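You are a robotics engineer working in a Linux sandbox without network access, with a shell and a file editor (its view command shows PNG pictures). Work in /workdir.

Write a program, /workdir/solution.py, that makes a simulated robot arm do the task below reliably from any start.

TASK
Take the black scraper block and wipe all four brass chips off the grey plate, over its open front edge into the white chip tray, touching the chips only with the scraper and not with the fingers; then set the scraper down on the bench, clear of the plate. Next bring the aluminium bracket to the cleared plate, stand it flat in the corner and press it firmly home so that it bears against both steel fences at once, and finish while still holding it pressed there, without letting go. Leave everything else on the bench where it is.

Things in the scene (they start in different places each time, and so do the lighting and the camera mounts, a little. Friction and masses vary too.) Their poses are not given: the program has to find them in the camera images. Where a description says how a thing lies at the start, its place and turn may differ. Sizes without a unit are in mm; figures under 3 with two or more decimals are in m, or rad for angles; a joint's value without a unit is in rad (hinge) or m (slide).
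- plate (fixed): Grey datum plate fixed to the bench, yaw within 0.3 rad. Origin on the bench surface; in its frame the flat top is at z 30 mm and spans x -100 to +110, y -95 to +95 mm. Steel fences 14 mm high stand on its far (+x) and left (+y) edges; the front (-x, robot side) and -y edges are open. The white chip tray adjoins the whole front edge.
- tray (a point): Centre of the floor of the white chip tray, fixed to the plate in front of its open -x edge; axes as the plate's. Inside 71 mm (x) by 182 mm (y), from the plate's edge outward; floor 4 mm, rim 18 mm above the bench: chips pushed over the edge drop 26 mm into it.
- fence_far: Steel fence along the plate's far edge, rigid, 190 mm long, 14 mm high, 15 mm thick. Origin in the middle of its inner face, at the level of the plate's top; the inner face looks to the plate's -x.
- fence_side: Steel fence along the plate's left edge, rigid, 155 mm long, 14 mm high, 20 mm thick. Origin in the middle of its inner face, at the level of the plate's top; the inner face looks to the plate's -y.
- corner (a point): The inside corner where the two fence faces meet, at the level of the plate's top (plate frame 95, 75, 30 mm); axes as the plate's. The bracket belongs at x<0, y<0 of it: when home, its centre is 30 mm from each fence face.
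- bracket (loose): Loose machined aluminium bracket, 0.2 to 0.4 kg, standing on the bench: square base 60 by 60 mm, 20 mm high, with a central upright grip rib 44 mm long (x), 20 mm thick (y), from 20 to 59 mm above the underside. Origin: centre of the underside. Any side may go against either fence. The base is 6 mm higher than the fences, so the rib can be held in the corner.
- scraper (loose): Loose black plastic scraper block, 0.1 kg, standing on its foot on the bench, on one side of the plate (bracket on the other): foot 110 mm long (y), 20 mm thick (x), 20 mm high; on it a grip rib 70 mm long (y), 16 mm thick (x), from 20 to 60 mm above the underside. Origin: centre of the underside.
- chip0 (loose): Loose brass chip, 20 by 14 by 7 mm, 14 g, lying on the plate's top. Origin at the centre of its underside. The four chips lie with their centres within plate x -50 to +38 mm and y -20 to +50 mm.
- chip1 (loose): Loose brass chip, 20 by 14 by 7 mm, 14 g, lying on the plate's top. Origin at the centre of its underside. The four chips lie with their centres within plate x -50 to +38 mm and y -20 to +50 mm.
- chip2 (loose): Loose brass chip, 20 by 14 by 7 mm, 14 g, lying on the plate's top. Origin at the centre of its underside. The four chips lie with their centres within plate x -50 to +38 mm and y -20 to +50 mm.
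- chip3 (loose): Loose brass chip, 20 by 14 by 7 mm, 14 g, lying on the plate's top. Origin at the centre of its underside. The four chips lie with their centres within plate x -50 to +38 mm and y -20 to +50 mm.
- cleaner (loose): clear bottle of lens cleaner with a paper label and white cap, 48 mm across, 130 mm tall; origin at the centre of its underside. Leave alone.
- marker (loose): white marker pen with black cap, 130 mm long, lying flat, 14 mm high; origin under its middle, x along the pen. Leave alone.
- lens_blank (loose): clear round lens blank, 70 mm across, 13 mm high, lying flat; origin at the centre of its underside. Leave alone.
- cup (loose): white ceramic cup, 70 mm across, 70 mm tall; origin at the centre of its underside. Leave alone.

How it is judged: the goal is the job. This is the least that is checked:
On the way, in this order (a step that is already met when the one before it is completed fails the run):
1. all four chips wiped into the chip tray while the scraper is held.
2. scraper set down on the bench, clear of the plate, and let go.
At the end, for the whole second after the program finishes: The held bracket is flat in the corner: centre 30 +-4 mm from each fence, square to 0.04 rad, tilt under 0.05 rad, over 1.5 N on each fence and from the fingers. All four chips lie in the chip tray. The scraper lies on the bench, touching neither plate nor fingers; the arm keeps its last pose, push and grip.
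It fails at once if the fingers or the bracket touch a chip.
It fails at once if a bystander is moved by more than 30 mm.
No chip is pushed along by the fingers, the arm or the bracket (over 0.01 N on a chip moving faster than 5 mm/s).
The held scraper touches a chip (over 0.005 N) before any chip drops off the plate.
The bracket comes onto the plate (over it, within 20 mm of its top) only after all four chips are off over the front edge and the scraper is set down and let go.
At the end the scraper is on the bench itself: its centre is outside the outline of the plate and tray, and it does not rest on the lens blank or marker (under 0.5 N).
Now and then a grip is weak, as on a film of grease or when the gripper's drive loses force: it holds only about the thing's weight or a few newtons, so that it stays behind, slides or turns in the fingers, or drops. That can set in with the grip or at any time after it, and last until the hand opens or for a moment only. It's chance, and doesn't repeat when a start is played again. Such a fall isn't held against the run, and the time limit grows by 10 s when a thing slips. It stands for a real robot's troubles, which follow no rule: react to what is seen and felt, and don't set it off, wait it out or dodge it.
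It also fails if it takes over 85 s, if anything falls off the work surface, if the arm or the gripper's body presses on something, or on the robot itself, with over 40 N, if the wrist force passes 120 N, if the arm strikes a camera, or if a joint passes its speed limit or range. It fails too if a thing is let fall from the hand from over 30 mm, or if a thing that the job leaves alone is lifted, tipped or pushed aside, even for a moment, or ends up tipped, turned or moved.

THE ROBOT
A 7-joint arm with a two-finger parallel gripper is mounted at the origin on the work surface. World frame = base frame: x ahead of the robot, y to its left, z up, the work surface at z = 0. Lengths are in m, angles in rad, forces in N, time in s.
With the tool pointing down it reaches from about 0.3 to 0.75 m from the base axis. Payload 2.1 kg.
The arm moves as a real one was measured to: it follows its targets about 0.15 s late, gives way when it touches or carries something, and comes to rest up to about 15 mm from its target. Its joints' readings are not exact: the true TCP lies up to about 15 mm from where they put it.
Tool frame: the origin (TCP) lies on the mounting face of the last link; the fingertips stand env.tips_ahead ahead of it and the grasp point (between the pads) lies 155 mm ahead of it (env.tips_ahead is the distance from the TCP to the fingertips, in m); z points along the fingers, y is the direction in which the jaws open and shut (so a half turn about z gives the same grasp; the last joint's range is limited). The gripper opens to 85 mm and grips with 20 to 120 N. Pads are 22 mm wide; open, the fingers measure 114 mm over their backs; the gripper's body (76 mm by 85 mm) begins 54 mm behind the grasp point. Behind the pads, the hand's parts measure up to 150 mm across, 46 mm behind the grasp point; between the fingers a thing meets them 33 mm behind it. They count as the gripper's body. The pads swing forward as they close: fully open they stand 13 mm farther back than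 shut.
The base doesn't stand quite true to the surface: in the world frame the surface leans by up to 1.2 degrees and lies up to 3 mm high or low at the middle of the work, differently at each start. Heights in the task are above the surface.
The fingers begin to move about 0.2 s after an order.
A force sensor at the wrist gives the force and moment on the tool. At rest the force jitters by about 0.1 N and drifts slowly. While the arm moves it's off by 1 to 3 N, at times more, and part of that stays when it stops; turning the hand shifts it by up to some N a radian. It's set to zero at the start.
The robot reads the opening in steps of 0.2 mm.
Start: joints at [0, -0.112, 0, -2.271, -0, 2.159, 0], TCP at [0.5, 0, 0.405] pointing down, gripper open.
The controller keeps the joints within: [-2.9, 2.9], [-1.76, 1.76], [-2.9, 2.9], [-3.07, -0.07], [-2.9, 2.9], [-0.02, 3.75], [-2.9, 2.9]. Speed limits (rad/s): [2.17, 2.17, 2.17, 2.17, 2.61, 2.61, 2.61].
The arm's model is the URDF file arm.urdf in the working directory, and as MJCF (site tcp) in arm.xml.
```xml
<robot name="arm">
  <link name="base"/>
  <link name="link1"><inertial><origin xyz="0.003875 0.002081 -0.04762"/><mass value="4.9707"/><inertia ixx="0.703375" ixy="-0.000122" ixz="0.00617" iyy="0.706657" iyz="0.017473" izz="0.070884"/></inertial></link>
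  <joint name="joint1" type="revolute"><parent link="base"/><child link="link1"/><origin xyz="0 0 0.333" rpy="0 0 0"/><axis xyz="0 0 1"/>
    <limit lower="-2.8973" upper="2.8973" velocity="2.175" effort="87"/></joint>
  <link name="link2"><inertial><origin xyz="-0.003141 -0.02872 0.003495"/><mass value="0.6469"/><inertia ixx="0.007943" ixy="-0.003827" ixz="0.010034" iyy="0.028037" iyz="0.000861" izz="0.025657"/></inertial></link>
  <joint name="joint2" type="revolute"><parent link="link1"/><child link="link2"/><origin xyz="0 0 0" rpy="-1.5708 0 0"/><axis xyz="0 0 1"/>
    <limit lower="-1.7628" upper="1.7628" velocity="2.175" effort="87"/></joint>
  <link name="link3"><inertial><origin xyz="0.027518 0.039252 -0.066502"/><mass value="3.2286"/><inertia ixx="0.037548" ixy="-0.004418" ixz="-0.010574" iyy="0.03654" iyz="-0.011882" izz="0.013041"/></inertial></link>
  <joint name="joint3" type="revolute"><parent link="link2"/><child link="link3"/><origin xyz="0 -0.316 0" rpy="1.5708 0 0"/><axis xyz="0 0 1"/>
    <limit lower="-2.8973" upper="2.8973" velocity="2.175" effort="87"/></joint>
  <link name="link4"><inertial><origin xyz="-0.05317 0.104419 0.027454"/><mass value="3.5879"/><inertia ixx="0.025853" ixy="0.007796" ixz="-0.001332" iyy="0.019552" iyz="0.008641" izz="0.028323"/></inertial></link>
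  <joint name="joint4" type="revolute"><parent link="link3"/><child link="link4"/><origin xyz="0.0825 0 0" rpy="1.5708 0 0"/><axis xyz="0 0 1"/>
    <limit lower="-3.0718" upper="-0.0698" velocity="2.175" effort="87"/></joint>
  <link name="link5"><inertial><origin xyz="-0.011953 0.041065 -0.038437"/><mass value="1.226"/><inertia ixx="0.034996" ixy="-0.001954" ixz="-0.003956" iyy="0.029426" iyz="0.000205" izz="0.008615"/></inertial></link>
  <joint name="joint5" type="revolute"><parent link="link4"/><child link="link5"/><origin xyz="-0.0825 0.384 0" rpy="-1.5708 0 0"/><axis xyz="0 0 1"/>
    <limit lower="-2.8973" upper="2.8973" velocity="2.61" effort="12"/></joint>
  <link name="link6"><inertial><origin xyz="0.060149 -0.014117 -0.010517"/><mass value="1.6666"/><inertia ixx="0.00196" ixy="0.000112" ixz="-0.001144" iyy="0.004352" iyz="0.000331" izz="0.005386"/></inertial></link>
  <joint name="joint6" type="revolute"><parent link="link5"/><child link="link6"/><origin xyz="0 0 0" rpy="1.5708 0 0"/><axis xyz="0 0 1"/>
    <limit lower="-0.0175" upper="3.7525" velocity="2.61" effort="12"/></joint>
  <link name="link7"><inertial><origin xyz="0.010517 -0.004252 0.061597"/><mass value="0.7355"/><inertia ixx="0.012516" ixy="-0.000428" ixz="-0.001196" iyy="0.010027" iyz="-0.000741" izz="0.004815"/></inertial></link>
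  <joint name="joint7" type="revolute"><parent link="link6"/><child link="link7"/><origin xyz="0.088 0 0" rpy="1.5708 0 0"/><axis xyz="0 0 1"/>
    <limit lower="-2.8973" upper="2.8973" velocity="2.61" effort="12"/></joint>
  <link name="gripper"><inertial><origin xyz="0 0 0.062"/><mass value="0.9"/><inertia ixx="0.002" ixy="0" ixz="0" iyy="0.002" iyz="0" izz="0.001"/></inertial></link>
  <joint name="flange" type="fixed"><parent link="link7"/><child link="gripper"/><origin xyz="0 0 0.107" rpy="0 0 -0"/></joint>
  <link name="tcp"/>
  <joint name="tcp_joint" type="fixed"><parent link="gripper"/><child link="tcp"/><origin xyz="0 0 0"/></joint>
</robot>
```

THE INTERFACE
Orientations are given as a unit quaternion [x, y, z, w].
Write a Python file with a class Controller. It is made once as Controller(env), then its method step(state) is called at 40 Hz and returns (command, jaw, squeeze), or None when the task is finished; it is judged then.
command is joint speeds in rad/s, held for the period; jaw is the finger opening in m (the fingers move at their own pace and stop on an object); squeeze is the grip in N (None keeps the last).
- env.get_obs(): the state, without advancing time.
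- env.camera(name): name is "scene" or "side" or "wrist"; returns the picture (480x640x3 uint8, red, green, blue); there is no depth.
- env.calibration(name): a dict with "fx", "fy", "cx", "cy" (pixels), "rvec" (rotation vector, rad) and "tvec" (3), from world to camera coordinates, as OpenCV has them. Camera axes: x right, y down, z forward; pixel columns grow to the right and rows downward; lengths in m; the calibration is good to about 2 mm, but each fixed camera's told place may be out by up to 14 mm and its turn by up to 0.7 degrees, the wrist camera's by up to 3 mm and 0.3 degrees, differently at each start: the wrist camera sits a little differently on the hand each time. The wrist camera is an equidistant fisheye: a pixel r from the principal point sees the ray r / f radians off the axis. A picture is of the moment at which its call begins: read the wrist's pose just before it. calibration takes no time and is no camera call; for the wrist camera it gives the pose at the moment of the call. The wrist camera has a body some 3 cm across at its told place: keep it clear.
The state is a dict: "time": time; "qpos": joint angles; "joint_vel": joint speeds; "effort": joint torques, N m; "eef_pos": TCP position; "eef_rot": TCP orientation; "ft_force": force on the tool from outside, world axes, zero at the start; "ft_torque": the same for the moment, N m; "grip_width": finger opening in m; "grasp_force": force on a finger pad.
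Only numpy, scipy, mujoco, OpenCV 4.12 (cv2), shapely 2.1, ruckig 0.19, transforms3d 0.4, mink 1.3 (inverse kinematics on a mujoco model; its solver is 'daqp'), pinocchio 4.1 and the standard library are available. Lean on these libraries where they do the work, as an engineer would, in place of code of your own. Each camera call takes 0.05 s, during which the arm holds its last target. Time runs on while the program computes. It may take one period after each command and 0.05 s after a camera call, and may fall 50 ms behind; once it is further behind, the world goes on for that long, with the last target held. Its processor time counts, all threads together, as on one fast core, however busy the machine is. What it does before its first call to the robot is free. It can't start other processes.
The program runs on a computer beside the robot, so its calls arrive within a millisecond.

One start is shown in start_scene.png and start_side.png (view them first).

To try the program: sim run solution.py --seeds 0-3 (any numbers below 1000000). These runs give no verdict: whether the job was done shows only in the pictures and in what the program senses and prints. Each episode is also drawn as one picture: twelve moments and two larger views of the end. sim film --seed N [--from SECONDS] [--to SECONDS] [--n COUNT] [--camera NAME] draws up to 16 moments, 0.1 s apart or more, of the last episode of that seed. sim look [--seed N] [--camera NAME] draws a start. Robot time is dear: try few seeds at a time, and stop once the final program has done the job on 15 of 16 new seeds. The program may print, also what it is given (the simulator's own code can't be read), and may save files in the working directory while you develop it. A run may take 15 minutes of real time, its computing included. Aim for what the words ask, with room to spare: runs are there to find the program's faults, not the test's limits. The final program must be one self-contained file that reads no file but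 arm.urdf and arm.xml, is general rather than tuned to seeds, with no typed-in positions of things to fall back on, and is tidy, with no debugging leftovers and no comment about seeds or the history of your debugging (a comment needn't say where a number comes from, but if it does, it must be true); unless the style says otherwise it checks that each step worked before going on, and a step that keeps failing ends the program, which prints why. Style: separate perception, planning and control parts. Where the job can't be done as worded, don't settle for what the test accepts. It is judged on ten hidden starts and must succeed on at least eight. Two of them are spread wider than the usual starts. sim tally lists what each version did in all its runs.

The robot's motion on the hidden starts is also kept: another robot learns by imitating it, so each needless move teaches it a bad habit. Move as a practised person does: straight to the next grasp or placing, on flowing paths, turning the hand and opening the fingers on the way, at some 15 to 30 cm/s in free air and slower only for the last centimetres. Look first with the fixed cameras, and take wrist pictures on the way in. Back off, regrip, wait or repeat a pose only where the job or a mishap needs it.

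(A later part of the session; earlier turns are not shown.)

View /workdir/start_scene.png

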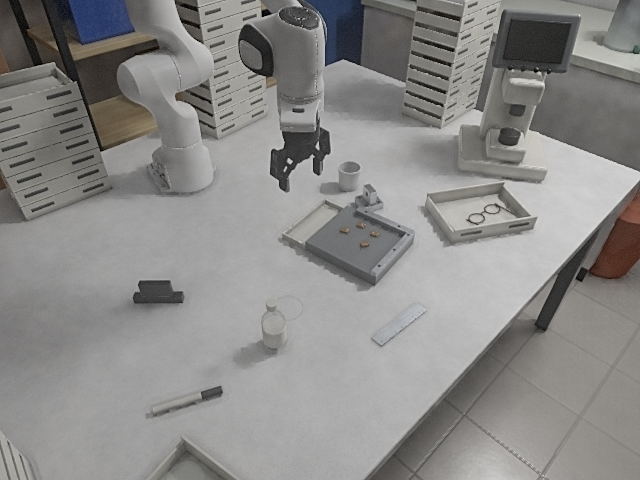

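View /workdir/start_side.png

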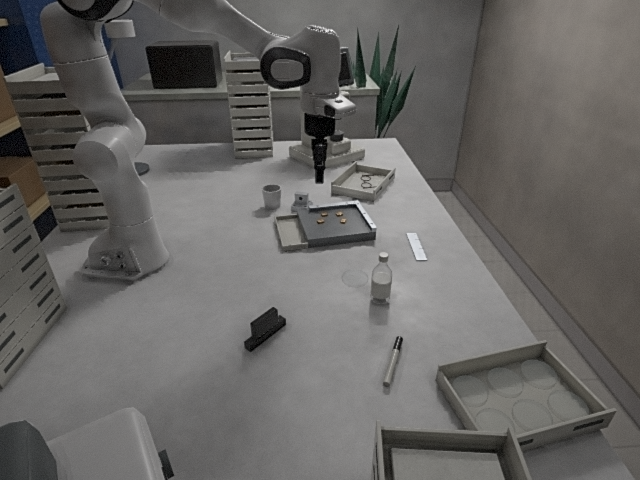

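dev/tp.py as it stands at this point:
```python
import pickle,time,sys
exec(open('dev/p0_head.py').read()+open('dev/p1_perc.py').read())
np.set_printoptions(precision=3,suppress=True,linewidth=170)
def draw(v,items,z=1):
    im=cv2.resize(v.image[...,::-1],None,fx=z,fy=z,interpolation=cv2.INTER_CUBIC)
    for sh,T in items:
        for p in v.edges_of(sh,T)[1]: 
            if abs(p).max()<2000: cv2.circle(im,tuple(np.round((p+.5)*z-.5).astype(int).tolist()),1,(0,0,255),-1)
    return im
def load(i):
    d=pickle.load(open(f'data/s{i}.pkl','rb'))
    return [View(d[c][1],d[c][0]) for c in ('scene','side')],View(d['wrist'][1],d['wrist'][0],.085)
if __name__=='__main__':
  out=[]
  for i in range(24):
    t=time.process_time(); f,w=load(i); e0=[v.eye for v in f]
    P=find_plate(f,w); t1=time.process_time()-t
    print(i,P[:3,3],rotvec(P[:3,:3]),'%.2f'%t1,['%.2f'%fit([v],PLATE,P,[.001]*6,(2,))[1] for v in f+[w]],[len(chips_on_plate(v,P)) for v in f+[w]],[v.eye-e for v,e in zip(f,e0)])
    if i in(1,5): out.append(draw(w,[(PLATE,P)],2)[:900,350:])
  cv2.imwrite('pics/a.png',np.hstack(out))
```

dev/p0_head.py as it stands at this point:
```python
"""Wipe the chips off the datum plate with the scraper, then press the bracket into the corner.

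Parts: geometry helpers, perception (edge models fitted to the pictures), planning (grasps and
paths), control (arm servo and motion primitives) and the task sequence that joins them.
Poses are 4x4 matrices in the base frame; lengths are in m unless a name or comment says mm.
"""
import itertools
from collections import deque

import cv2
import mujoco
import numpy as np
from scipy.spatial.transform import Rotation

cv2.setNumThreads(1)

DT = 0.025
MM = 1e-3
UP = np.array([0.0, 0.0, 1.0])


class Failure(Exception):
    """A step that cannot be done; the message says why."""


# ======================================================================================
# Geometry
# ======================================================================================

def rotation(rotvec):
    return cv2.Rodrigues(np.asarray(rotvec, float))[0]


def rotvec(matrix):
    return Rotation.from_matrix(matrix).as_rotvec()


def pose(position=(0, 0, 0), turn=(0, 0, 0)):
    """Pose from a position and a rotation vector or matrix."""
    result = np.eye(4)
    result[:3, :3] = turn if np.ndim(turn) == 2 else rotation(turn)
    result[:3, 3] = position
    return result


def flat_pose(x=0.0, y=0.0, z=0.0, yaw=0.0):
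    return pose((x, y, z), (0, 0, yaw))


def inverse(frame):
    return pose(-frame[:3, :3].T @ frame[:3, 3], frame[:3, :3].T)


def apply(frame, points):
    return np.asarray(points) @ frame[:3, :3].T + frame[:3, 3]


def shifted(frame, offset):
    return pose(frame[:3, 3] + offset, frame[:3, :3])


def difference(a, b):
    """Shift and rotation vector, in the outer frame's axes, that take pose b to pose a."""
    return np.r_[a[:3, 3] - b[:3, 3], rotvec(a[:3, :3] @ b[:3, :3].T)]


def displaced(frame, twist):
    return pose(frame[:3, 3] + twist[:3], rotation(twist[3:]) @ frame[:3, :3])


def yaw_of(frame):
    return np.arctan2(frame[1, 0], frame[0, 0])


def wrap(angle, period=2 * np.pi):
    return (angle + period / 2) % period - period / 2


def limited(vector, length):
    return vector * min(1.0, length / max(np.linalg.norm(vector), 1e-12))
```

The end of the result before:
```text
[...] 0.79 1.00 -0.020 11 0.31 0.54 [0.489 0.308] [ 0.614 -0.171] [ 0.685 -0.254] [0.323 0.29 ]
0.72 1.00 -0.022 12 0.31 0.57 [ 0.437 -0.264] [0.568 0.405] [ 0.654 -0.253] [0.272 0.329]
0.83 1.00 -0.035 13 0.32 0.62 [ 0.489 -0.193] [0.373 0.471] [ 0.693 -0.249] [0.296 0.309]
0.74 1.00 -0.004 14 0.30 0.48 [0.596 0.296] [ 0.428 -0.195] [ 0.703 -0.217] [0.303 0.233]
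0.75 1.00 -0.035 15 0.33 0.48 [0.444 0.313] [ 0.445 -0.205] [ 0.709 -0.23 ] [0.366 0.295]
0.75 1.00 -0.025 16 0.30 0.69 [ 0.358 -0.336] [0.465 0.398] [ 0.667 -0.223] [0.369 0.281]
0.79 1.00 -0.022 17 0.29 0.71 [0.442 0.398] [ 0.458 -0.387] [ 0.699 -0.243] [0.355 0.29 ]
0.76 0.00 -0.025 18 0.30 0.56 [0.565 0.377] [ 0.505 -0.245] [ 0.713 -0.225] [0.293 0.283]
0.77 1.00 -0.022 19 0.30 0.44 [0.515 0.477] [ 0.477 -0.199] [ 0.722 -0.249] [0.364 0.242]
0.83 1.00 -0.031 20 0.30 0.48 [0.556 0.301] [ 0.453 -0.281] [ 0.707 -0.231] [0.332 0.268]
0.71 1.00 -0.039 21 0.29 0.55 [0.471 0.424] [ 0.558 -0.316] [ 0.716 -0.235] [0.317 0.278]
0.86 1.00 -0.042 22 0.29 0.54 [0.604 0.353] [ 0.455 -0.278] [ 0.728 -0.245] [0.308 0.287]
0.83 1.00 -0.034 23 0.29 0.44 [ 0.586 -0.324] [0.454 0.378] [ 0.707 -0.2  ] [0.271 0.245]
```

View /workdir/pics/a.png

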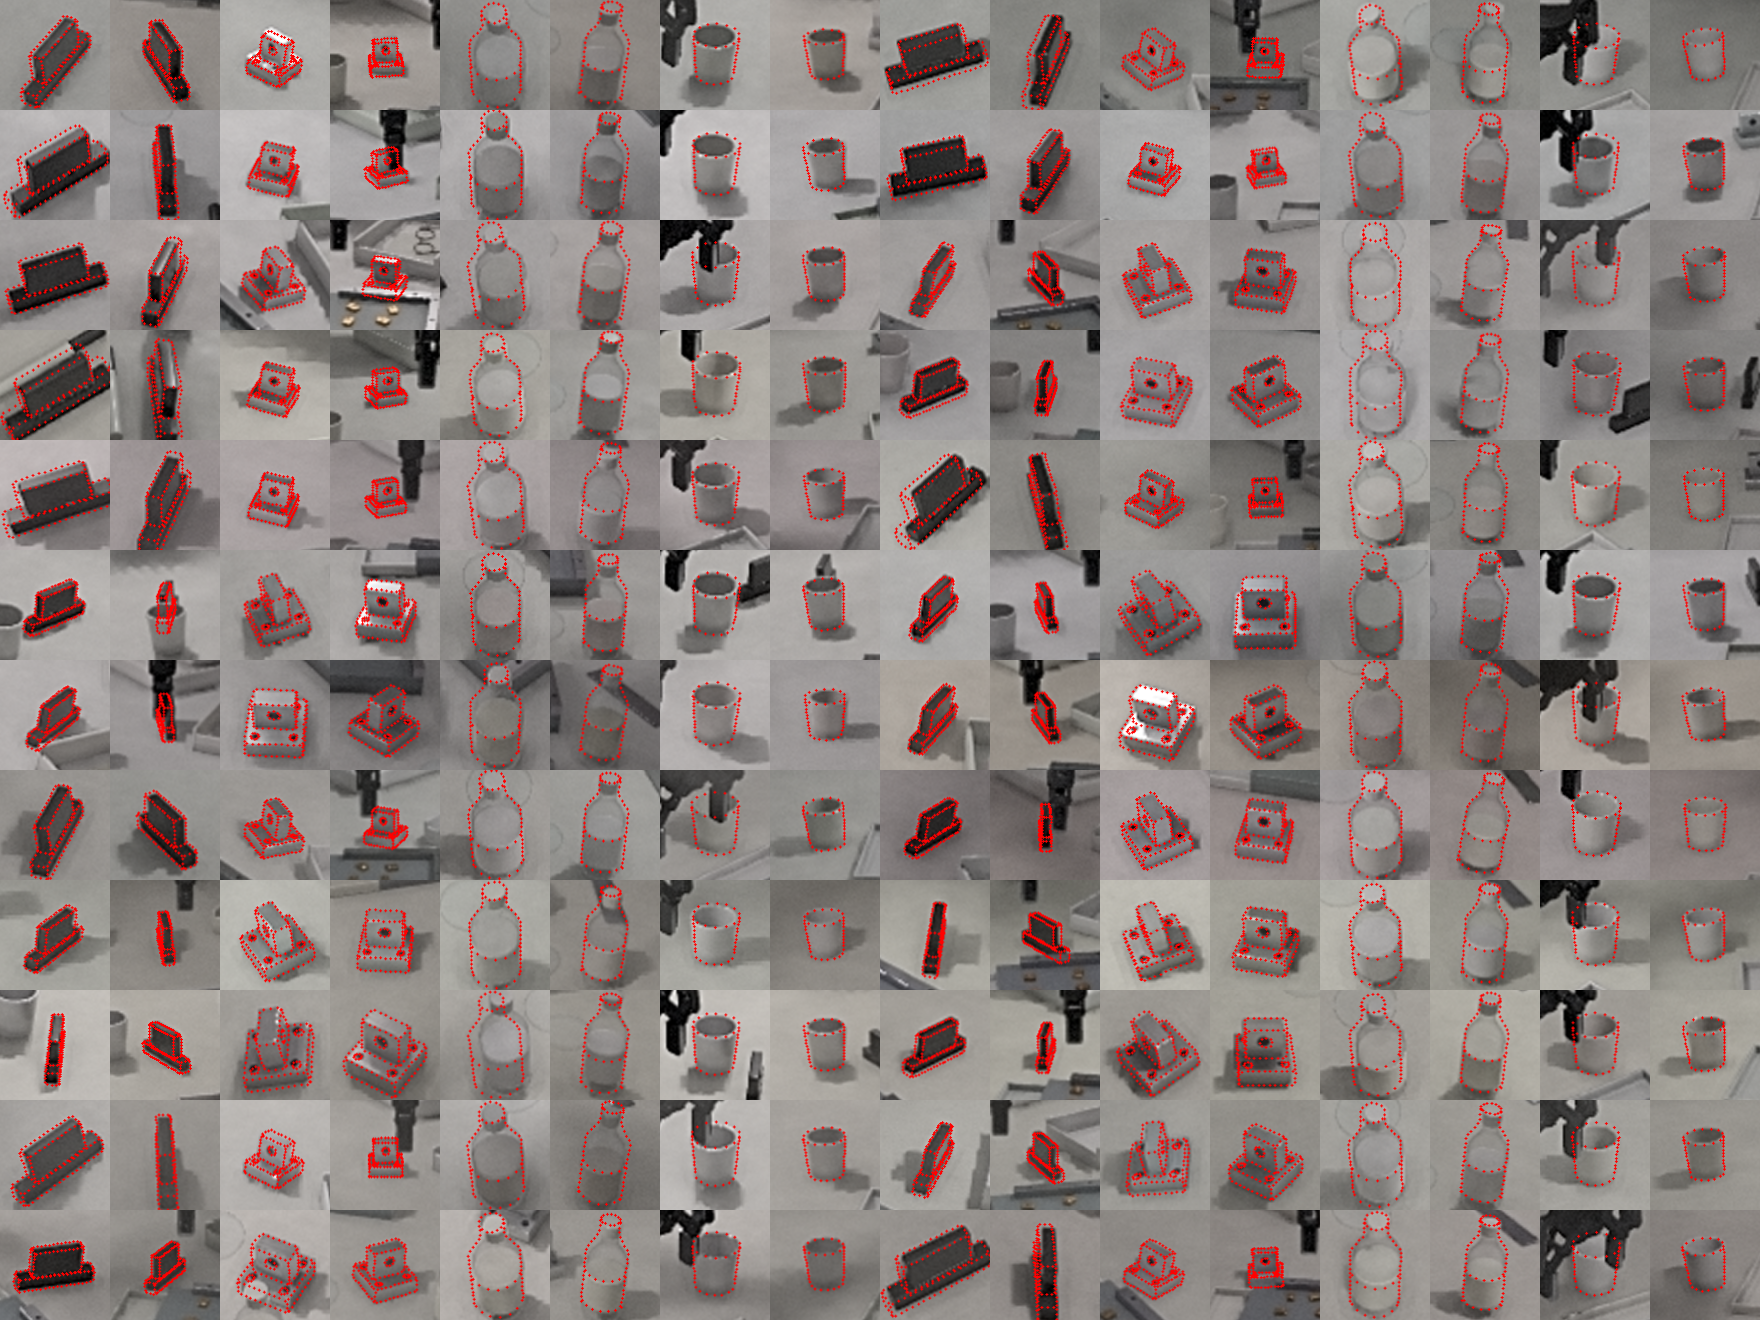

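```bash
cd /workdir; python - <<'E'
s=open('dev/p0_head.py').read()
s=s.replace("import cv2\n","import cv2\nimport mink\n").replace("from scipy.spatial","from scipy.ndimage import gaussian_filter1d\nfrom scipy.spatial")
open('dev/p0_head.py','w').write(s)
E
cat > dev/p2_plan.py <<'E'
# ======================================================================================
# Planning
# ======================================================================================
# The hand's pose is that of the grasp point, with the tool's axes.

GRASP_AHEAD, TIPS_BEYOND = 0.155, 0.018
HAND_RADIUS = 0.075
TRAVEL_SPEED, TURN_SPEED, ACCELERATION = 0.28, 1.5, 0.9


class Path:
    """A timed path of the hand: straight runs joined by round corners, turning on the way.
    Its last `creep` metres are covered at creep_speed."""

    def __init__(self, start, goal, corners=(), speed=TRAVEL_SPEED, creep=0.0, creep_speed=0.04):
        points = self._rounded([start[:3, 3], *corners, goal[:3, 3]])
        along = np.r_[0, np.cumsum(np.linalg.norm(np.diff(points, axis=0), axis=1) + 1e-7)]
        self.length = along[-1]
        self.arc = np.linspace(0, self.length, max(int(self.length / MM), 8))
        self.points = np.column_stack([np.interp(self.arc, along, c) for c in points.T])
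        self.start, self.turn = start, difference(goal, start)[3:]
        first, last = (0.0, self.length)
        if len(corners):
            first = min(0.6 * np.linalg.norm(corners[0] - start[:3, 3]), 0.035)
            last -= 0.7 * np.linalg.norm(corners[-1] - goal[:3, 3])
        share = np.clip((self.arc - first) / (last - first), 0, 1)
        self.turned = share * share * (3 - 2 * share)
        self._set_timing(speed, creep, creep_speed)

    @staticmethod
    def _rounded(points):
        curve = [points[0]]
        u = np.linspace(0, 1, 120)[:, None]
        for k in range(1, len(points) - 1):
            back, ahead = points[k - 1] - points[k], points[k + 1] - points[k]
            entry = points[k] + limited(back * (0.62 if k == 1 else 0.5), 0.09)
            leave = points[k] + limited(ahead * (0.62 if k == len(points) - 2 else 0.5), 0.09)
            curve.extend((1 - u) ** 2 * entry + 2 * u * (1 - u) * points[k] + u ** 2 * leave)
        return np.array(curve + [points[-1]])

    def _set_timing(self, speed, creep, creep_speed):
        step = self.arc[1]
        bend = np.linalg.norm(np.gradient(np.gradient(self.points, step, axis=0), step, axis=0), axis=1)
        twist = np.gradient(self.turned, step) * np.linalg.norm(self.turn)
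        limit = np.minimum(np.sqrt(ACCELERATION / (bend + 1e-6)), TURN_SPEED / (twist + 1e-6))
        limit = np.minimum(limit, np.where(self.length - self.arc < creep, creep_speed, speed))
        limit[[0, -1]] = 0
        gain = 2 * ACCELERATION * self.arc
        squared = np.minimum(np.minimum.accumulate(limit ** 2 - gain) + gain,
                             np.minimum.accumulate((limit ** 2 + gain)[::-1])[::-1] - gain)
        speeds = np.sqrt(np.maximum(squared, 0))
        times = np.r_[0, np.cumsum(2 * step / (speeds[1:] + speeds[:-1]))] + 2 * DT
        self.times = np.arange(0, times[-1] + 3 * DT, DT)
        self.progress = gaussian_filter1d(np.interp(self.times, times, self.arc), 1.6, mode="nearest")
        self.progress = np.interp(self.progress, self.progress[[0, -1]], (0, self.length))
        self.duration = self.times[-1]

    def at(self, time):
        """The pose at a time, and the length still to go."""
        arc = np.interp(time, self.times, self.progress)
        turn = rotation(self.turn * np.interp(arc, self.arc, self.turned)) @ self.start[:3, :3]
        return pose([np.interp(arc, self.arc, c) for c in self.points.T], turn), self.length - arc


def distance_to_segment(point, a, b):
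    share = np.clip((point - a) @ (b - a) / max((b - a) @ (b - a), 1e-9), 0, 1)
    return np.linalg.norm(a + share * (b - a) - point)


def travel_path(start, goal, plate, bystanders, below, clearance, approach, **timing):
    """Up, across and down to the goal. What hangs `below` the hand passes `clearance` above the
    bench, and over any bystander (shape, pose) near the way; the last descent is `approach` long."""
    a, b = apply(inverse(plate), [start[:3, 3], goal[:3, 3]])
    for shape, frame in bystanders:
        centre = (inverse(plate) @ frame)[:2, 3]
        if distance_to_segment(centre, a[:2], b[:2]) < shape.radius + HAND_RADIUS + 0.012:
            clearance = max(clearance, shape.height + 0.022)
    height = clearance + below
    corners = [np.r_[b[:2], max(height, b[2] + approach)]]
    if a[2] < height - 0.005 and np.linalg.norm(a[:2] - b[:2]) > 0.01:
        corners.insert(0, np.r_[a[:2], height])
    return Path(start, goal, apply(plate, corners), **timing)


def hand_down(frame, height, yaw):
    """The hand pointing down a frame's z axis, at a height and yaw in that frame."""
    return frame @ flat_pose(z=height, yaw=yaw) @ pose(turn=(np.pi, 0, 0))


def turning_cost(hand, last_joint, goals):
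    """How far the hand turns on its way through some poses, with a penalty for nearing the end
    of the last joint's range."""
    cost = 0.0
    for goal in goals:
        turn = wrap(yaw_of(goal) - yaw_of(hand))
        last_joint += np.arctan2(goal[1, 3], goal[0, 3]) - np.arctan2(hand[1, 3], hand[0, 3]) - turn
        cost += abs(turn) + 20 * max(abs(last_joint) - 2.4, 0)
        hand = goal
    return cost


def wiping_line(chips):
    """Start x and y, in the plate's frame, of a stroke that gathers the chips seen there: midway
    between the farthest chip and the far fence, and clear of the side fence."""
    farthest = max(chips[:, 0].max(initial=-1), 0.038) + CHIP_REACH
    highest = CORNER[1] - SCRAPER_HALF[1] - 0.008
    if len(chips) and chips[:, 1].max() > 0.052:
        highest += 0.004
    lowest_chip = chips[:, 1].min(initial=0.0)
    return (farthest + CORNER[0]) / 2, min(highest, lowest_chip + SCRAPER_HALF[1] - 0.015)


E
cat > dev/p3_ctrl.py <<'E'
# ======================================================================================
# Control
# ======================================================================================

class Arm:
    """Servo that makes the hand follow `reference` and push on things.

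    The arm acts as a damped spring about its joint targets, with a delay and dry friction. The
    servo sets the targets off from the wanted joint angles by what the motion, the friction and
    the wanted force need, and integrates the error that is left."""

    JOINT_STIFFNESS = np.diag([40.0, 30, 50, 25, 35, 25, 10])
    JOINT_DAMPING = np.diag([4.0, 6, 5, 5, 3, 2, 1])
    TOOL_STIFFNESS = np.diag([750.0] * 3 + [15.0] * 3)
    TOOL_DAMPING = np.diag([37.0] * 3 + [2.0] * 3)
    FRICTION = 0.8 * np.array([0.7, 1.0, 0.7, 0.9, 0.74, 0.92, 0.52])
    DELAY = 0.09
    MAX_SPEED = np.array([1.6, 1.6, 1.6, 1.6, 2.0, 2.0, 2.2])

    def __init__(self):
        self.model = mujoco.MjModel.from_xml_path("arm.xml")
        self.kinematics = mink.Configuration(self.model)
        self.tool_task = mink.FrameTask("tcp", "site", position_cost=1.0, orientation_cost=0.5)
        self.posture_task = mink.PostureTask(self.model, cost=[0, 0, 0.004, 0, 0, 0, 0])
        self.limits = [mink.ConfigurationLimit(self.model, min_distance_from_limits=0.08)]
        self.state = None
        self.forces = deque(maxlen=3)
        self.jaw, self.squeeze = 0.085, 80.0
        self.weight = 0.0
        self.zero = np.zeros(3)
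        self.relax()

    def start(self, state):
        self.sense(state)
        self.target = np.array(state["qpos"])
        self.kinematics.update(self.target)
        self.posture_task.set_target(self.target)
        self.reference = self.hand
        self.history = deque([(state["time"] - DT, self.target.copy())], maxlen=12)
        self.speed, self.acceleration, self.friction, self.bias = np.zeros((4, 7))

    def sense(self, state):
        self.state = state
        self.time, self.opening = state["time"], state["grip_width"]
        tool = pose(state["eef_pos"], Rotation.from_quat(state["eef_rot"]).as_matrix())
        self.hand = tool @ flat_pose(z=GRASP_AHEAD)
        self.forces.append(np.array(state["ft_force"]))

    @property
    def exerted(self):
        """The force that the hand puts on its surroundings, since the last tare."""
        return self.zero - np.mean(self.forces, 0)

    def tare(self):
        self.zero = np.mean(self.forces, 0)

    def press(self, directions, forces):
        """Hold forces, in place of positions, along some orthogonal directions."""
        self.yielding = np.transpose(directions) @ directions
        self.wanted = np.asarray(forces) @ directions

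    def relax(self):
        self.yielding, self.wanted, self.ramp, self.trim = np.zeros((3, 3)), *np.zeros((3, 3))

    def _solve(self):
        tool = self.reference @ flat_pose(z=-GRASP_AHEAD)
        self.tool_task.set_target(mink.SE3.from_matrix(tool))
        for _ in range(2):
            self.kinematics.integrate_inplace(
                mink.solve_ik(self.kinematics, [self.tool_task, self.posture_task], DT, "daqp",
                              damping=1e-4, limits=self.limits), DT)
        return self.kinematics.q

    def _dynamics(self):
        """Jacobians at the flange and at the foot of a held thing, and the mass matrix."""
        data, site = self.kinematics.data, self.model.site("tcp")
        flange, foot, mass = np.zeros((6, 7)), np.zeros((6, 7)), np.zeros((7, 7))
        mujoco.mj_jacSite(self.model, data, flange[:3], flange[3:], site.id)
        mujoco.mj_jac(self.model, data, foot[:3], foot[3:], apply(self.reference, (0, 0, 0.035)),
                      site.bodyid[0])
        mujoco.mj_forward(self.model, data)
        for row, unit in zip(mass, np.eye(7)):
            mujoco.mj_mulM(self.model, data, row, unit)
        return flange, foot, mass

    def command(self):
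        """The joint speeds for this period."""
        angles = self._solve()
        elapsed = max(self.time - self.history[-1][0], DT)
        speed = (angles - self.history[-1][1]) / elapsed
        self.acceleration += 0.6 * ((speed - self.speed) / elapsed - self.acceleration)
        self.speed = speed
        self.history.append((self.time, angles))
        times, past = map(np.array, zip(*self.history))
        error = [np.interp(self.time - self.DELAY, times, p) for p in past.T] - self.state["qpos"]
        flange, foot, mass = self._dynamics()
        error -= np.linalg.pinv(foot)[:, :3] @ self.yielding @ foot[:3] @ error

        stiffness = self.JOINT_STIFFNESS + flange.T @ self.TOOL_STIFFNESS @ flange
        damping = self.JOINT_DAMPING + flange.T @ self.TOOL_DAMPING @ flange
        self.bias = np.clip(self.bias + 2.5 * DT * stiffness @ error, -6, 6)
        self.friction += 0.3 * (self.FRICTION * np.clip((speed + 4 * error) / 0.025, -1, 1) - self.friction)
        self.ramp += limited(self.wanted - self.ramp, 30 * DT)
        self.trim = limited(self.trim + 1.5 * DT * self.yielding @ (self.ramp - self.exerted), 10)
        force = self.ramp + self.trim + UP * self.weight
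        torque = damping @ speed + mass @ self.acceleration + self.friction + self.bias + foot[:3].T @ force

        command = (angles + np.linalg.solve(stiffness, torque) - self.target) / DT
        command = speed + limited(command - speed, 0.9)
        command /= max(1.0, np.max(np.abs(command) / self.MAX_SPEED))
        self.target = self.target + command * DT
        return command


class Move:
    """Leads the arm's reference along a path whose goal can be changed on the way. Iterating
    it takes one period a step and gives the length still to go."""

    def __init__(self, arm, path):
        self.arm, self.path = arm, path
        self.planned = path.at(path.duration)[0]
        self.wanted, self.eased, self.offset = np.zeros((3, 6))

    def aim(self, goal):
        self.wanted = difference(goal, self.planned)

    def __iter__(self):
        time, last = 0.0, self.arm.time - DT
        while time < self.path.duration or np.linalg.norm(self.wanted[:3] - self.offset[:3]) > 0.4 * MM:
            time += min(self.arm.time - last, 4 * DT)
            last = self.arm.time
            self.eased += 0.28 * (self.wanted - self.eased)
            self.offset += 0.28 * (self.eased - self.offset)
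            frame, remaining = self.path.at(time)
            self.arm.reference = displaced(frame, self.offset)
            yield remaining


E
cat > dev/ts.py <<'E'
import time
exec(''.join(open(f'dev/{n}.py').read() for n in('p0_head','p1_perc','p2_plan','p3_ctrl')))
np.set_printoptions(precision=1,suppress=True,linewidth=170)
def trial(fs,verbose=False):
    m=mujoco.MjModel.from_xml_path('arm.xml'); m.opt.timestep=.0025; m.opt.gravity[:]=0; m.dof_frictionloss[:]=fs*Arm.FRICTION/.8
    m.dof_solimp[:,:2]=.99; m.dof_solref[:,0]=.005
    d=mujoco.MjData(m); d.qpos[:]=[0,-0.112,0,-2.271,0,2.159,0]; mujoco.mj_forward(m,d)
    T=[d.qpos.copy()]*31
    def st(): return dict(time=d.time,qpos=d.qpos.copy(),eef_pos=d.site_xpos[0].copy(),eef_rot=Rotation.from_matrix(d.site_xmat[0].reshape(3,3)).as_quat(),ft_force=np.zeros(3),grip_width=0)
    def adv(c):
        for i in range(10):
            T.append(T[-1]+c*.0025); J=np.zeros((6,7)); mujoco.mj_jacSite(m,d,J[:3],J[3:],0)
            d.qfrc_applied[:]=(Arm.JOINT_STIFFNESS+J.T@Arm.TOOL_STIFFNESS@J)@(T[-31]-d.qpos)-(Arm.JOINT_DAMPING+J.T@Arm.TOOL_DAMPING@J)@d.qvel+d.qfrc_bias+np.array([0,.8,0,-.6,0,0,0])
            mujoco.mj_step(m,d)
        mujoco.mj_forward(m,d)
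    a=Arm(); a.start(st()); R=[]; tt=0;n=0
    for g in [(.45,-.3,.045,1.),(.62,.1,.075,1.6),(.47,.1,.075,1.6),(.45,-.3,.045,1.),(.5,.45,.045,-.3),(.62,.15,.075,0)]:
        goal=hand_down(flat_pose(g[0],g[1]),g[2],g[3])
        p=travel_path(a.reference,goal,np.eye(4),[],.045,.07,.07,creep=.012) if g[0]!=.47 else Path(a.reference,goal,speed=.12)
        pic=[.1,.05]; E=[];last=a.hand
        def tick():
            nonlocal tt,n,last
            t=time.process_time(); c=a.command(); tt+=time.process_time()-t;n+=1; adv(c); a.sense(st()); R.append((a.time-DT,a.reference[:3,3]))
            ts,ps=map(np.array,zip(*R[-10:])); e=np.array([np.interp(a.time-a.DELAY,ts,x) for x in ps.T])-a.hand[:3,3]; E.append(np.linalg.norm(e))
            J=np.zeros((6,7)); mujoco.mj_jacSite(m,d,J[:3],J[3:],0)
            if verbose: print('%.3f'%a.time,e*1e3,'v %.3f'%np.linalg.norm(J[:3]@d.qvel),c)
        for rem in Move(a,p):
            if pic and rem<pic[0]: pic.pop(0); adv(np.zeros(7)); adv(np.zeros(7)); a.sense(st())
            tick()
        o=[]
        for k in range(12):
            tick()
            if k in(3,11): o.append(difference(a.hand,goal)*1e3)
        verbose=False
        print('T %.2f L %.2f max %.1f near %.1f'%(p.duration,p.length,max(E)*1e3,max(E[-25:])*1e3),*o)
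    print('cpu',tt/n)
trial(1,True);trial(.75);trial(1.3)
E
python dev/ts.py
```

```text
0.025 [-0.  -0.1 -0. ] v 0.000 [-0.  -0.  -0.  -0.1  0.   0.1 -0.1]
0.050 [-0.  -0.1 -0. ] v 0.000 [-0.1 -0.  -0.  -0.1  0.   0.2 -0.2]
0.075 [-0.  -0.1 -0. ] v 0.000 [-0.1 -0.  -0.1 -0.2  0.   0.3 -0.3]
0.100 [-0.  -0.2 -0.1] v 0.000 [-0.1 -0.  -0.1 -0.2  0.   0.3 -0.3]
0.125 [-0.1 -0.5 -0.2] v 0.001 [-0.2 -0.  -0.1 -0.2  0.   0.3 -0.3]
0.150 [-0.1 -1.1 -0.4] v 0.009 [-0.2 -0.  -0.1 -0.2 -0.   0.3 -0.3]
0.175 [-0.1 -1.8 -0.7] v 0.024 [-0.2  0.  -0.1 -0.2 -0.   0.3 -0.4]
0.200 [ 0.1 -2.5 -0.9] v 0.046 [-0.3  0.  -0.1 -0.2 -0.   0.3 -0.4]
0.225 [ 0.3 -3.2 -1. ] v 0.074 [-0.3  0.1 -0.1 -0.2 -0.   0.3 -0.4]
0.250 [ 0.5 -3.8 -1.1] v 0.104 [-0.3  0.1 -0.1 -0.2 -0.   0.3 -0.4]
0.275 [ 0.7 -4.1 -1.2] v 0.136 [-0.4  0.1 -0.1 -0.2 -0.   0.3 -0.5]
0.300 [ 0.8 -4.2 -1.2] v 0.166 [-0.4  0.1 -0.1 -0.2 -0.   0.3 -0.5]
0.325 [ 0.9 -4.2 -1.1] v 0.196 [-0.4  0.1 -0.1 -0.2 -0.   0.3 -0.6]
0.350 [ 1. -4. -1.] v 0.223 [-0.4  0.2 -0.1 -0.2 -0.   0.3 -0.9]
0.375 [ 1.  -3.7 -0.9] v 0.248 [-0.4  0.2 -0.1 -0.1 -0.   0.3 -1.3]
0.400 [ 1.1 -3.3 -0.7] v 0.271 [-0.4  0.2 -0.1 -0.1 -0.   0.3 -1.4]
0.425 [ 1.1 -2.8 -0.5] v 0.291 [-0.4  0.2 -0.  -0.1 -0.   0.3 -1.4]
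0.450 [ 1.1 -2.2 -0.2] v 0.305 [-0.4  0.2 -0.  -0.1 -0.   0.3 -1.5]
0.475 [ 1.2 -1.4  0.2] v 0.312 [-0.5  0.2 -0.  -0.1 -0.   0.3 -1.6]
0.500 [ 1.2 -0.7  0.5] v 0.313 [-0.5  0.2 -0.  -0.1 -0.   0.3 -1.6]
0.525 [1.2 0.  0.8] v 0.309 [-0.5  0.2 -0.  -0.1  0.   0.3 -1.7]
0.550 [1.2 0.6 1.1] v 0.301 [-0.5  0.2 -0.  -0.1  0.   0.3 -1.8]
0.575 [1.1 0.9 1.3] v 0.292 [-0.5  0.2 -0.  -0.   0.   0.3 -1.8]
0.600 [1.  1.1 1.4] v 0.284 [-0.5  0.3 -0.  -0.   0.   0.3 -1.9]
0.625 [0.8 1.1 1.5] v 0.277 [-0.5  0.3  0.  -0.   0.   0.3 -1.9]
0.650 [0.6 1.  1.5] v 0.272 [-0.5  0.3  0.  -0.   0.   0.3 -1.9]
0.675 [0.4 0.8 1.5] v 0.268 [-0.5  0.3  0.   0.   0.   0.3 -2. ]
0.700 [0.2 0.5 1.4] v 0.266 [-0.6  0.3  0.1  0.   0.   0.3 -2. ]
0.725 [0.  0.2 1.3] v 0.265 [-0.6  0.3  0.1  0.   0.   0.3 -2. ]
0.750 [-0.2 -0.1  1.2] v 0.265 [-0.6  0.3  0.1  0.1  0.   0.2 -2. ]
0.775 [-0.3 -0.4  1.1] v 0.266 [-0.6  0.4  0.1  0.1  0.   0.2 -2. ]
0.800 [-0.4 -0.6  0.9] v 0.269 [-0.6  0.4  0.1  0.2  0.1  0.2 -2. ]
0.825 [-0.5 -0.7  0.8] v 0.271 [-0.6  0.4  0.1  0.2  0.1  0.2 -2. ]
0.850 [-0.6 -0.8  0.7] v 0.274 [-0.6  0.4  0.1  0.2  0.1  0.2 -2. ]
0.875 [-0.5 -0.9  0.6] v 0.278 [-0.6  0.4  0.1  0.2  0.1  0.2 -1.9]
0.900 [-0.4 -0.9  0.6] v 0.280 [-0.6  0.4  0.1  0.2  0.1  0.2 -1.9]
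0.925 [-0.1 -0.8  0.6] v 0.283 [-0.6  0.4  0.1  0.2  0.1  0.2 -1.9]
0.950 [ 0.2 -0.8  0.7] v 0.284 [-0.6  0.4  0.1  0.2  0.1  0.2 -1.8]
0.975 [ 0.6 -0.7  0.7] v 0.285 [-0.6  0.4  0.1  0.2  0.1  0.2 -1.8]
1.000 [ 0.9 -0.5  0.7] v 0.284 [-0.5  0.4  0.1  0.2  0.1  0.2 -1.7]
1.025 [ 1.2 -0.4  0.7] v 0.283 [-0.5  0.4  0.1  0.2  0.1  0.2 -1.7]
1.050 [ 1.4 -0.3  0.6] v 0.282 [-0.5  0.4  0.1  0.2  0.   0.2 -1.6]
1.075 [ 1.5 -0.1  0.4] v 0.281 [-0.5  0.4  0.1  0.2  0.   0.2 -1.5]
1.100 [ 1.6 -0.   0.2] v 0.280 [-0.5  0.5  0.1  0.2  0.   0.2 -1.4]
1.125 [1.6 0.1 0. ] v 0.279 [-0.5  0.5  0.1  0.2  0.   0.3 -1.3]
1.150 [ 1.6  0.2 -0.2] v 0.278 [-0.5  0.5  0.1  0.3  0.   0.3 -1.2]
1.175 [ 1.5  0.3 -0.4] v 0.278 [-0.5  0.5  0.1  0.3  0.   0.3 -1.1]
1.200 [ 1.5  0.4 -0.7] v 0.278 [-0.5  0.6  0.1  0.3  0.   0.3 -1. ]
1.225 [ 1.4  0.5 -1. ] v 0.278 [-0.4  0.6  0.   0.3  0.   0.3 -0.9]
1.300 [ 1.4  2.3 -0.5] v 0.279 [ 0.1 -0.3 -0.1 -0.2 -0.  -0.   0.3]
1.325 [2.  6.1 2. ] v 0.269 [-0.8  1.4 -0.1  0.6  0.1  0.7 -2.2]
1.350 [2.5 9.2 4.5] v 0.242 [-0.2 -0.1  0.1 -0.2 -0.   0.3 -0.3]
1.375 [1.7 5.7 2.1] v 0.203 [-0.2  0.3  0.1 -0.1 -0.   0.5  0.2]
1.400 [ 0.  -2.6 -4.3] v 0.182 [-0.3  0.9  0.   0.2  0.   0.7  0.3]
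1.425 [-0.6 -4.1 -5.9] v 0.175 [-0.3  1.  -0.   0.3  0.1  0.7  0.4]
1.500 [-2.1 -6.1 -9.6] v 0.180 [ 0.1 -0.5 -0.1 -0.3  0.  -0.1  0.3]
1.525 [-2.  -4.7 -7.1] v 0.194 [-0.3  1.6  0.   0.3  0.   1.2 -0.2]
1.550 [-1.6 -3.6 -4.4] v 0.192 [-0.  -0.4  0.1 -0.4 -0.1  0.2  0.2]
1.575 [-1.5 -3.9 -7. ] v 0.175 [-0.1 -0.2  0.1 -0.4 -0.2  0.3  0.6]
1.600 [ -1.4  -4.8 -13.5] v 0.169 [-0.3  0.7  0.   0.1 -0.3  0.5  0.7]
1.625 [ -1.1  -3.8 -13.5] v 0.169 [-0.2  0.7  0.   0.3 -0.1  0.4  0.2]
1.650 [ -0.7  -3.  -13.1] v 0.158 [-0.1  0.3  0.   0.1 -0.1  0.2  0.1]
1.675 [ -0.4  -2.5 -12.4] v 0.148 [-0.1  0.2  0.   0.  -0.1  0.2  0.1]
1.700 [ -0.1  -2.  -11.3] v 0.148 [-0.1  0.3  0.   0.1 -0.   0.2  0.1]
1.725 [ 0.4 -1.3 -9.7] v 0.152 [-0.   0.3  0.   0.1 -0.   0.2  0.1]
1.750 [ 1.1 -0.5 -7.6] v 0.153 [-0.   0.3  0.   0.1 -0.   0.2  0.1]
1.775 [ 1.8  0.3 -5.2] v 0.151 [-0.   0.3  0.   0.1 -0.   0.2  0.1]
1.800 [ 2.6  1.1 -2.8] v 0.146 [-0.   0.2  0.   0.1 -0.   0.1  0.1]
1.825 [ 3.4  1.8 -0.4] v 0.140 [ 0.   0.2  0.   0.  -0.   0.1  0. ]
1.850 [3.9 2.4 1.9] v 0.132 [ 0.   0.1 -0.   0.  -0.   0.1  0. ]
1.875 [4.3 3.  4. ] v 0.123 [ 0.1  0.1 -0.   0.  -0.   0.1  0. ]
1.900 [4.5 3.4 5.9] v 0.113 [ 0.1  0.  -0.   0.  -0.   0.   0. ]
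1.925 [4.4 3.7 7.5] v 0.102 [ 0.1 -0.  -0.1 -0.  -0.  -0.   0. ]
1.950 [4.1 3.8 8.9] v 0.090 [ 0.1 -0.2 -0.1 -0.1 -0.  -0.3  0. ]
1.975 [ 3.7  3.9 10. ] v 0.077 [ 0.1 -0.3 -0.1 -0.1 -0.  -0.5  0. ]
2.000 [ 3.   3.8 10.9] v 0.064 [ 0.1 -0.3 -0.  -0.1 -0.  -0.4  0. ]
2.025 [ 2.4  3.6 11.5] v 0.050 [ 0.1 -0.2 -0.  -0.1 -0.  -0.2  0. ]
2.050 [ 1.8  3.3 11.8] v 0.034 [ 0.1 -0.1 -0.  -0.1 -0.  -0.1  0. ]
2.075 [ 1.1  3.  11.7] v 0.026 [ 0.1 -0.1 -0.  -0.1 -0.  -0.1  0. ]
2.100 [ 0.4  2.8 11.2] v 0.031 [ 0. -0. -0. -0.  0. -0. -0.]
2.125 [-0.3  2.6 10.5] v 0.036 [ 0.  -0.1 -0.  -0.   0.  -0.1 -0.1]
2.150 [-0.9  2.5  9.7] v 0.042 [ 0.  -0.1 -0.  -0.   0.  -0.1 -0.1]
2.175 [-1.6  2.6  8.6] v 0.047 [ 0.  -0.1 -0.  -0.   0.  -0.1 -0.1]
2.200 [-2.3  2.7  7.5] v 0.048 [ 0.  -0.1 -0.  -0.   0.  -0.1 -0.1]
2.225 [-2.8  2.8  6.3] v 0.047 [ 0.  -0.1 -0.  -0.   0.  -0.1 -0.1]
2.250 [-3.2  2.9  5.2] v 0.044 [ 0.  -0.1 -0.  -0.   0.  -0.1 -0. ]
2.275 [-3.5  2.9  4.2] v 0.041 [-0.  -0.1  0.  -0.   0.  -0.  -0. ]
2.300 [-3.6  2.8  3.2] v 0.037 [-0. -0.  0. -0. -0. -0. -0.]
2.325 [-3.7  2.8  2.4] v 0.033 [-0. -0.  0. -0. -0. -0. -0.]
2.350 [-3.6  2.7  1.6] v 0.028 [-0. -0.  0. -0. -0. -0. -0.]
2.375 [-3.4  2.6  1. ] v 0.024 [-0. -0.  0. -0. -0. -0. -0.]
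T 2.05 L 0.39 max 14.4 near 12.4 [ 1.6 -2.6 -8.6 -0.7 -3.4 -2.4] [ 3.4 -2.6 -1.  -3.5 -7.6 -0.8]
T 2.68 L 0.53 max 10.4 near 7.6 [ 2.1  0.7 -5.2 -3.9 -3.4  2.7] [ 3.2  1.1 -0.2 -0.8 -9.3  0.2]
T 1.50 L 0.15 max 5.8 near 4.9 [-4.2  0.2  1.  -0.3 -1.9  0.8] [-2.7  0.6  1.9  0.5 -4.4  0.3]
T 2.48 L 0.47 max 10.6 near 8.4 [ 1.5 -1.3 -5.7  0.5 -5.8 -3.9] [ 2.6 -2.2 -0.6 -3.4 -8.3 -0.3]
T 3.80 L 0.85 max 11.3 near 8.4 [ 1.1  1.7 -4.5  1.  -6.9  1.3] [ 2.5  2.   0.5  3.6 -9.8  0.2]
T 2.27 L 0.42 max 10.6 near 7.8 [ 2.   0.1 -4.1  5.1 -4.  -1.1] [ 2.8  0.4 -0.   4.7 -7.5  0.9]
cpu 0.0005084029004665657
T 2.05 L 0.39 max 14.6 near 12.4 [ 1.4 -2.1 -8.3  0.2 -3.3 -6.7] [ 1.4 -0.6  0.7  0.9 -1.6 -3.7]
T 2.68 L 0.53 max 10.2 near 7.6 [ 1.5  0.9 -4.8 -1.8 -5.4  0.6] [ 0.7  0.1  1.2 -2.3 -2.1 -0.5]
T 1.50 L 0.15 max 5.9 near 4.9 [-4.   0.4  1.2  0.5 -2.1  0.3] [-1.3  1.   1.5  1.2 -4.5 -0.1]
T 2.48 L 0.47 max 10.3 near 8.4 [ 1.4 -1.9 -5.3 -1.  -4.3 -0.3] [ 0.9 -1.1  0.8  1.  -1.5  0.2]
T 3.80 L 0.85 max 11.4 near 9.0 [ 1.3  1.6 -3.9  4.  -6.5 -1.6] [ 0.8  0.5  2.   0.4 -2.5 -1.9]
T 2.27 L 0.42 max 10.8 near 7.1 [ 1.7 -0.3 -3.3  4.1 -3.6 -1.3] [ 0.4  0.4  1.3  2.8 -0.   1. ]
cpu 0.0005576223561430802
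T 2.05 L 0.39 max 14.5 near 12.6 [ 1.4 -3.1 -9.2 -0.7 -2.4  7.4] [  4.7  -4.7  -2.4  -7.3 -12.6   5.3]
T 2.68 L 0.53 max 10.8 near 7.6 [ 2.3  0.1 -5.7 -6.8 -0.   4.7] [ 4.   0.8 -1.2 -2.5 -6.4  0.7]
T 1.50 L 0.15 max 5.8 near 4.8 [-4.4 -0.1  0.9 -0.8 -1.7  0.7] [-3.9  0.   1.2 -0.4 -2.5  0.4]
T 2.48 L 0.47 max 10.9 near 8.6 [ 0.7 -0.1 -6.5  5.  -4.  -5.5] [  2.8  -1.6  -1.6  -1.9 -10.2  -1.1]
T 3.80 L 0.85 max 11.3 near 7.9 [ 0.3  1.  -4.9 -4.1 -3.8  2.3] [ 1.8  2.1 -0.8  0.  -8.3  2. ]
T 2.27 L 0.42 max 11.5 near 7.9 [ 2.1  0.1 -4.4  4.4 -3.8 -1.7] [ 3.1  1.2 -1.7  6.  -7.8 -0.6]
cpu 0.0005232191244167989
```

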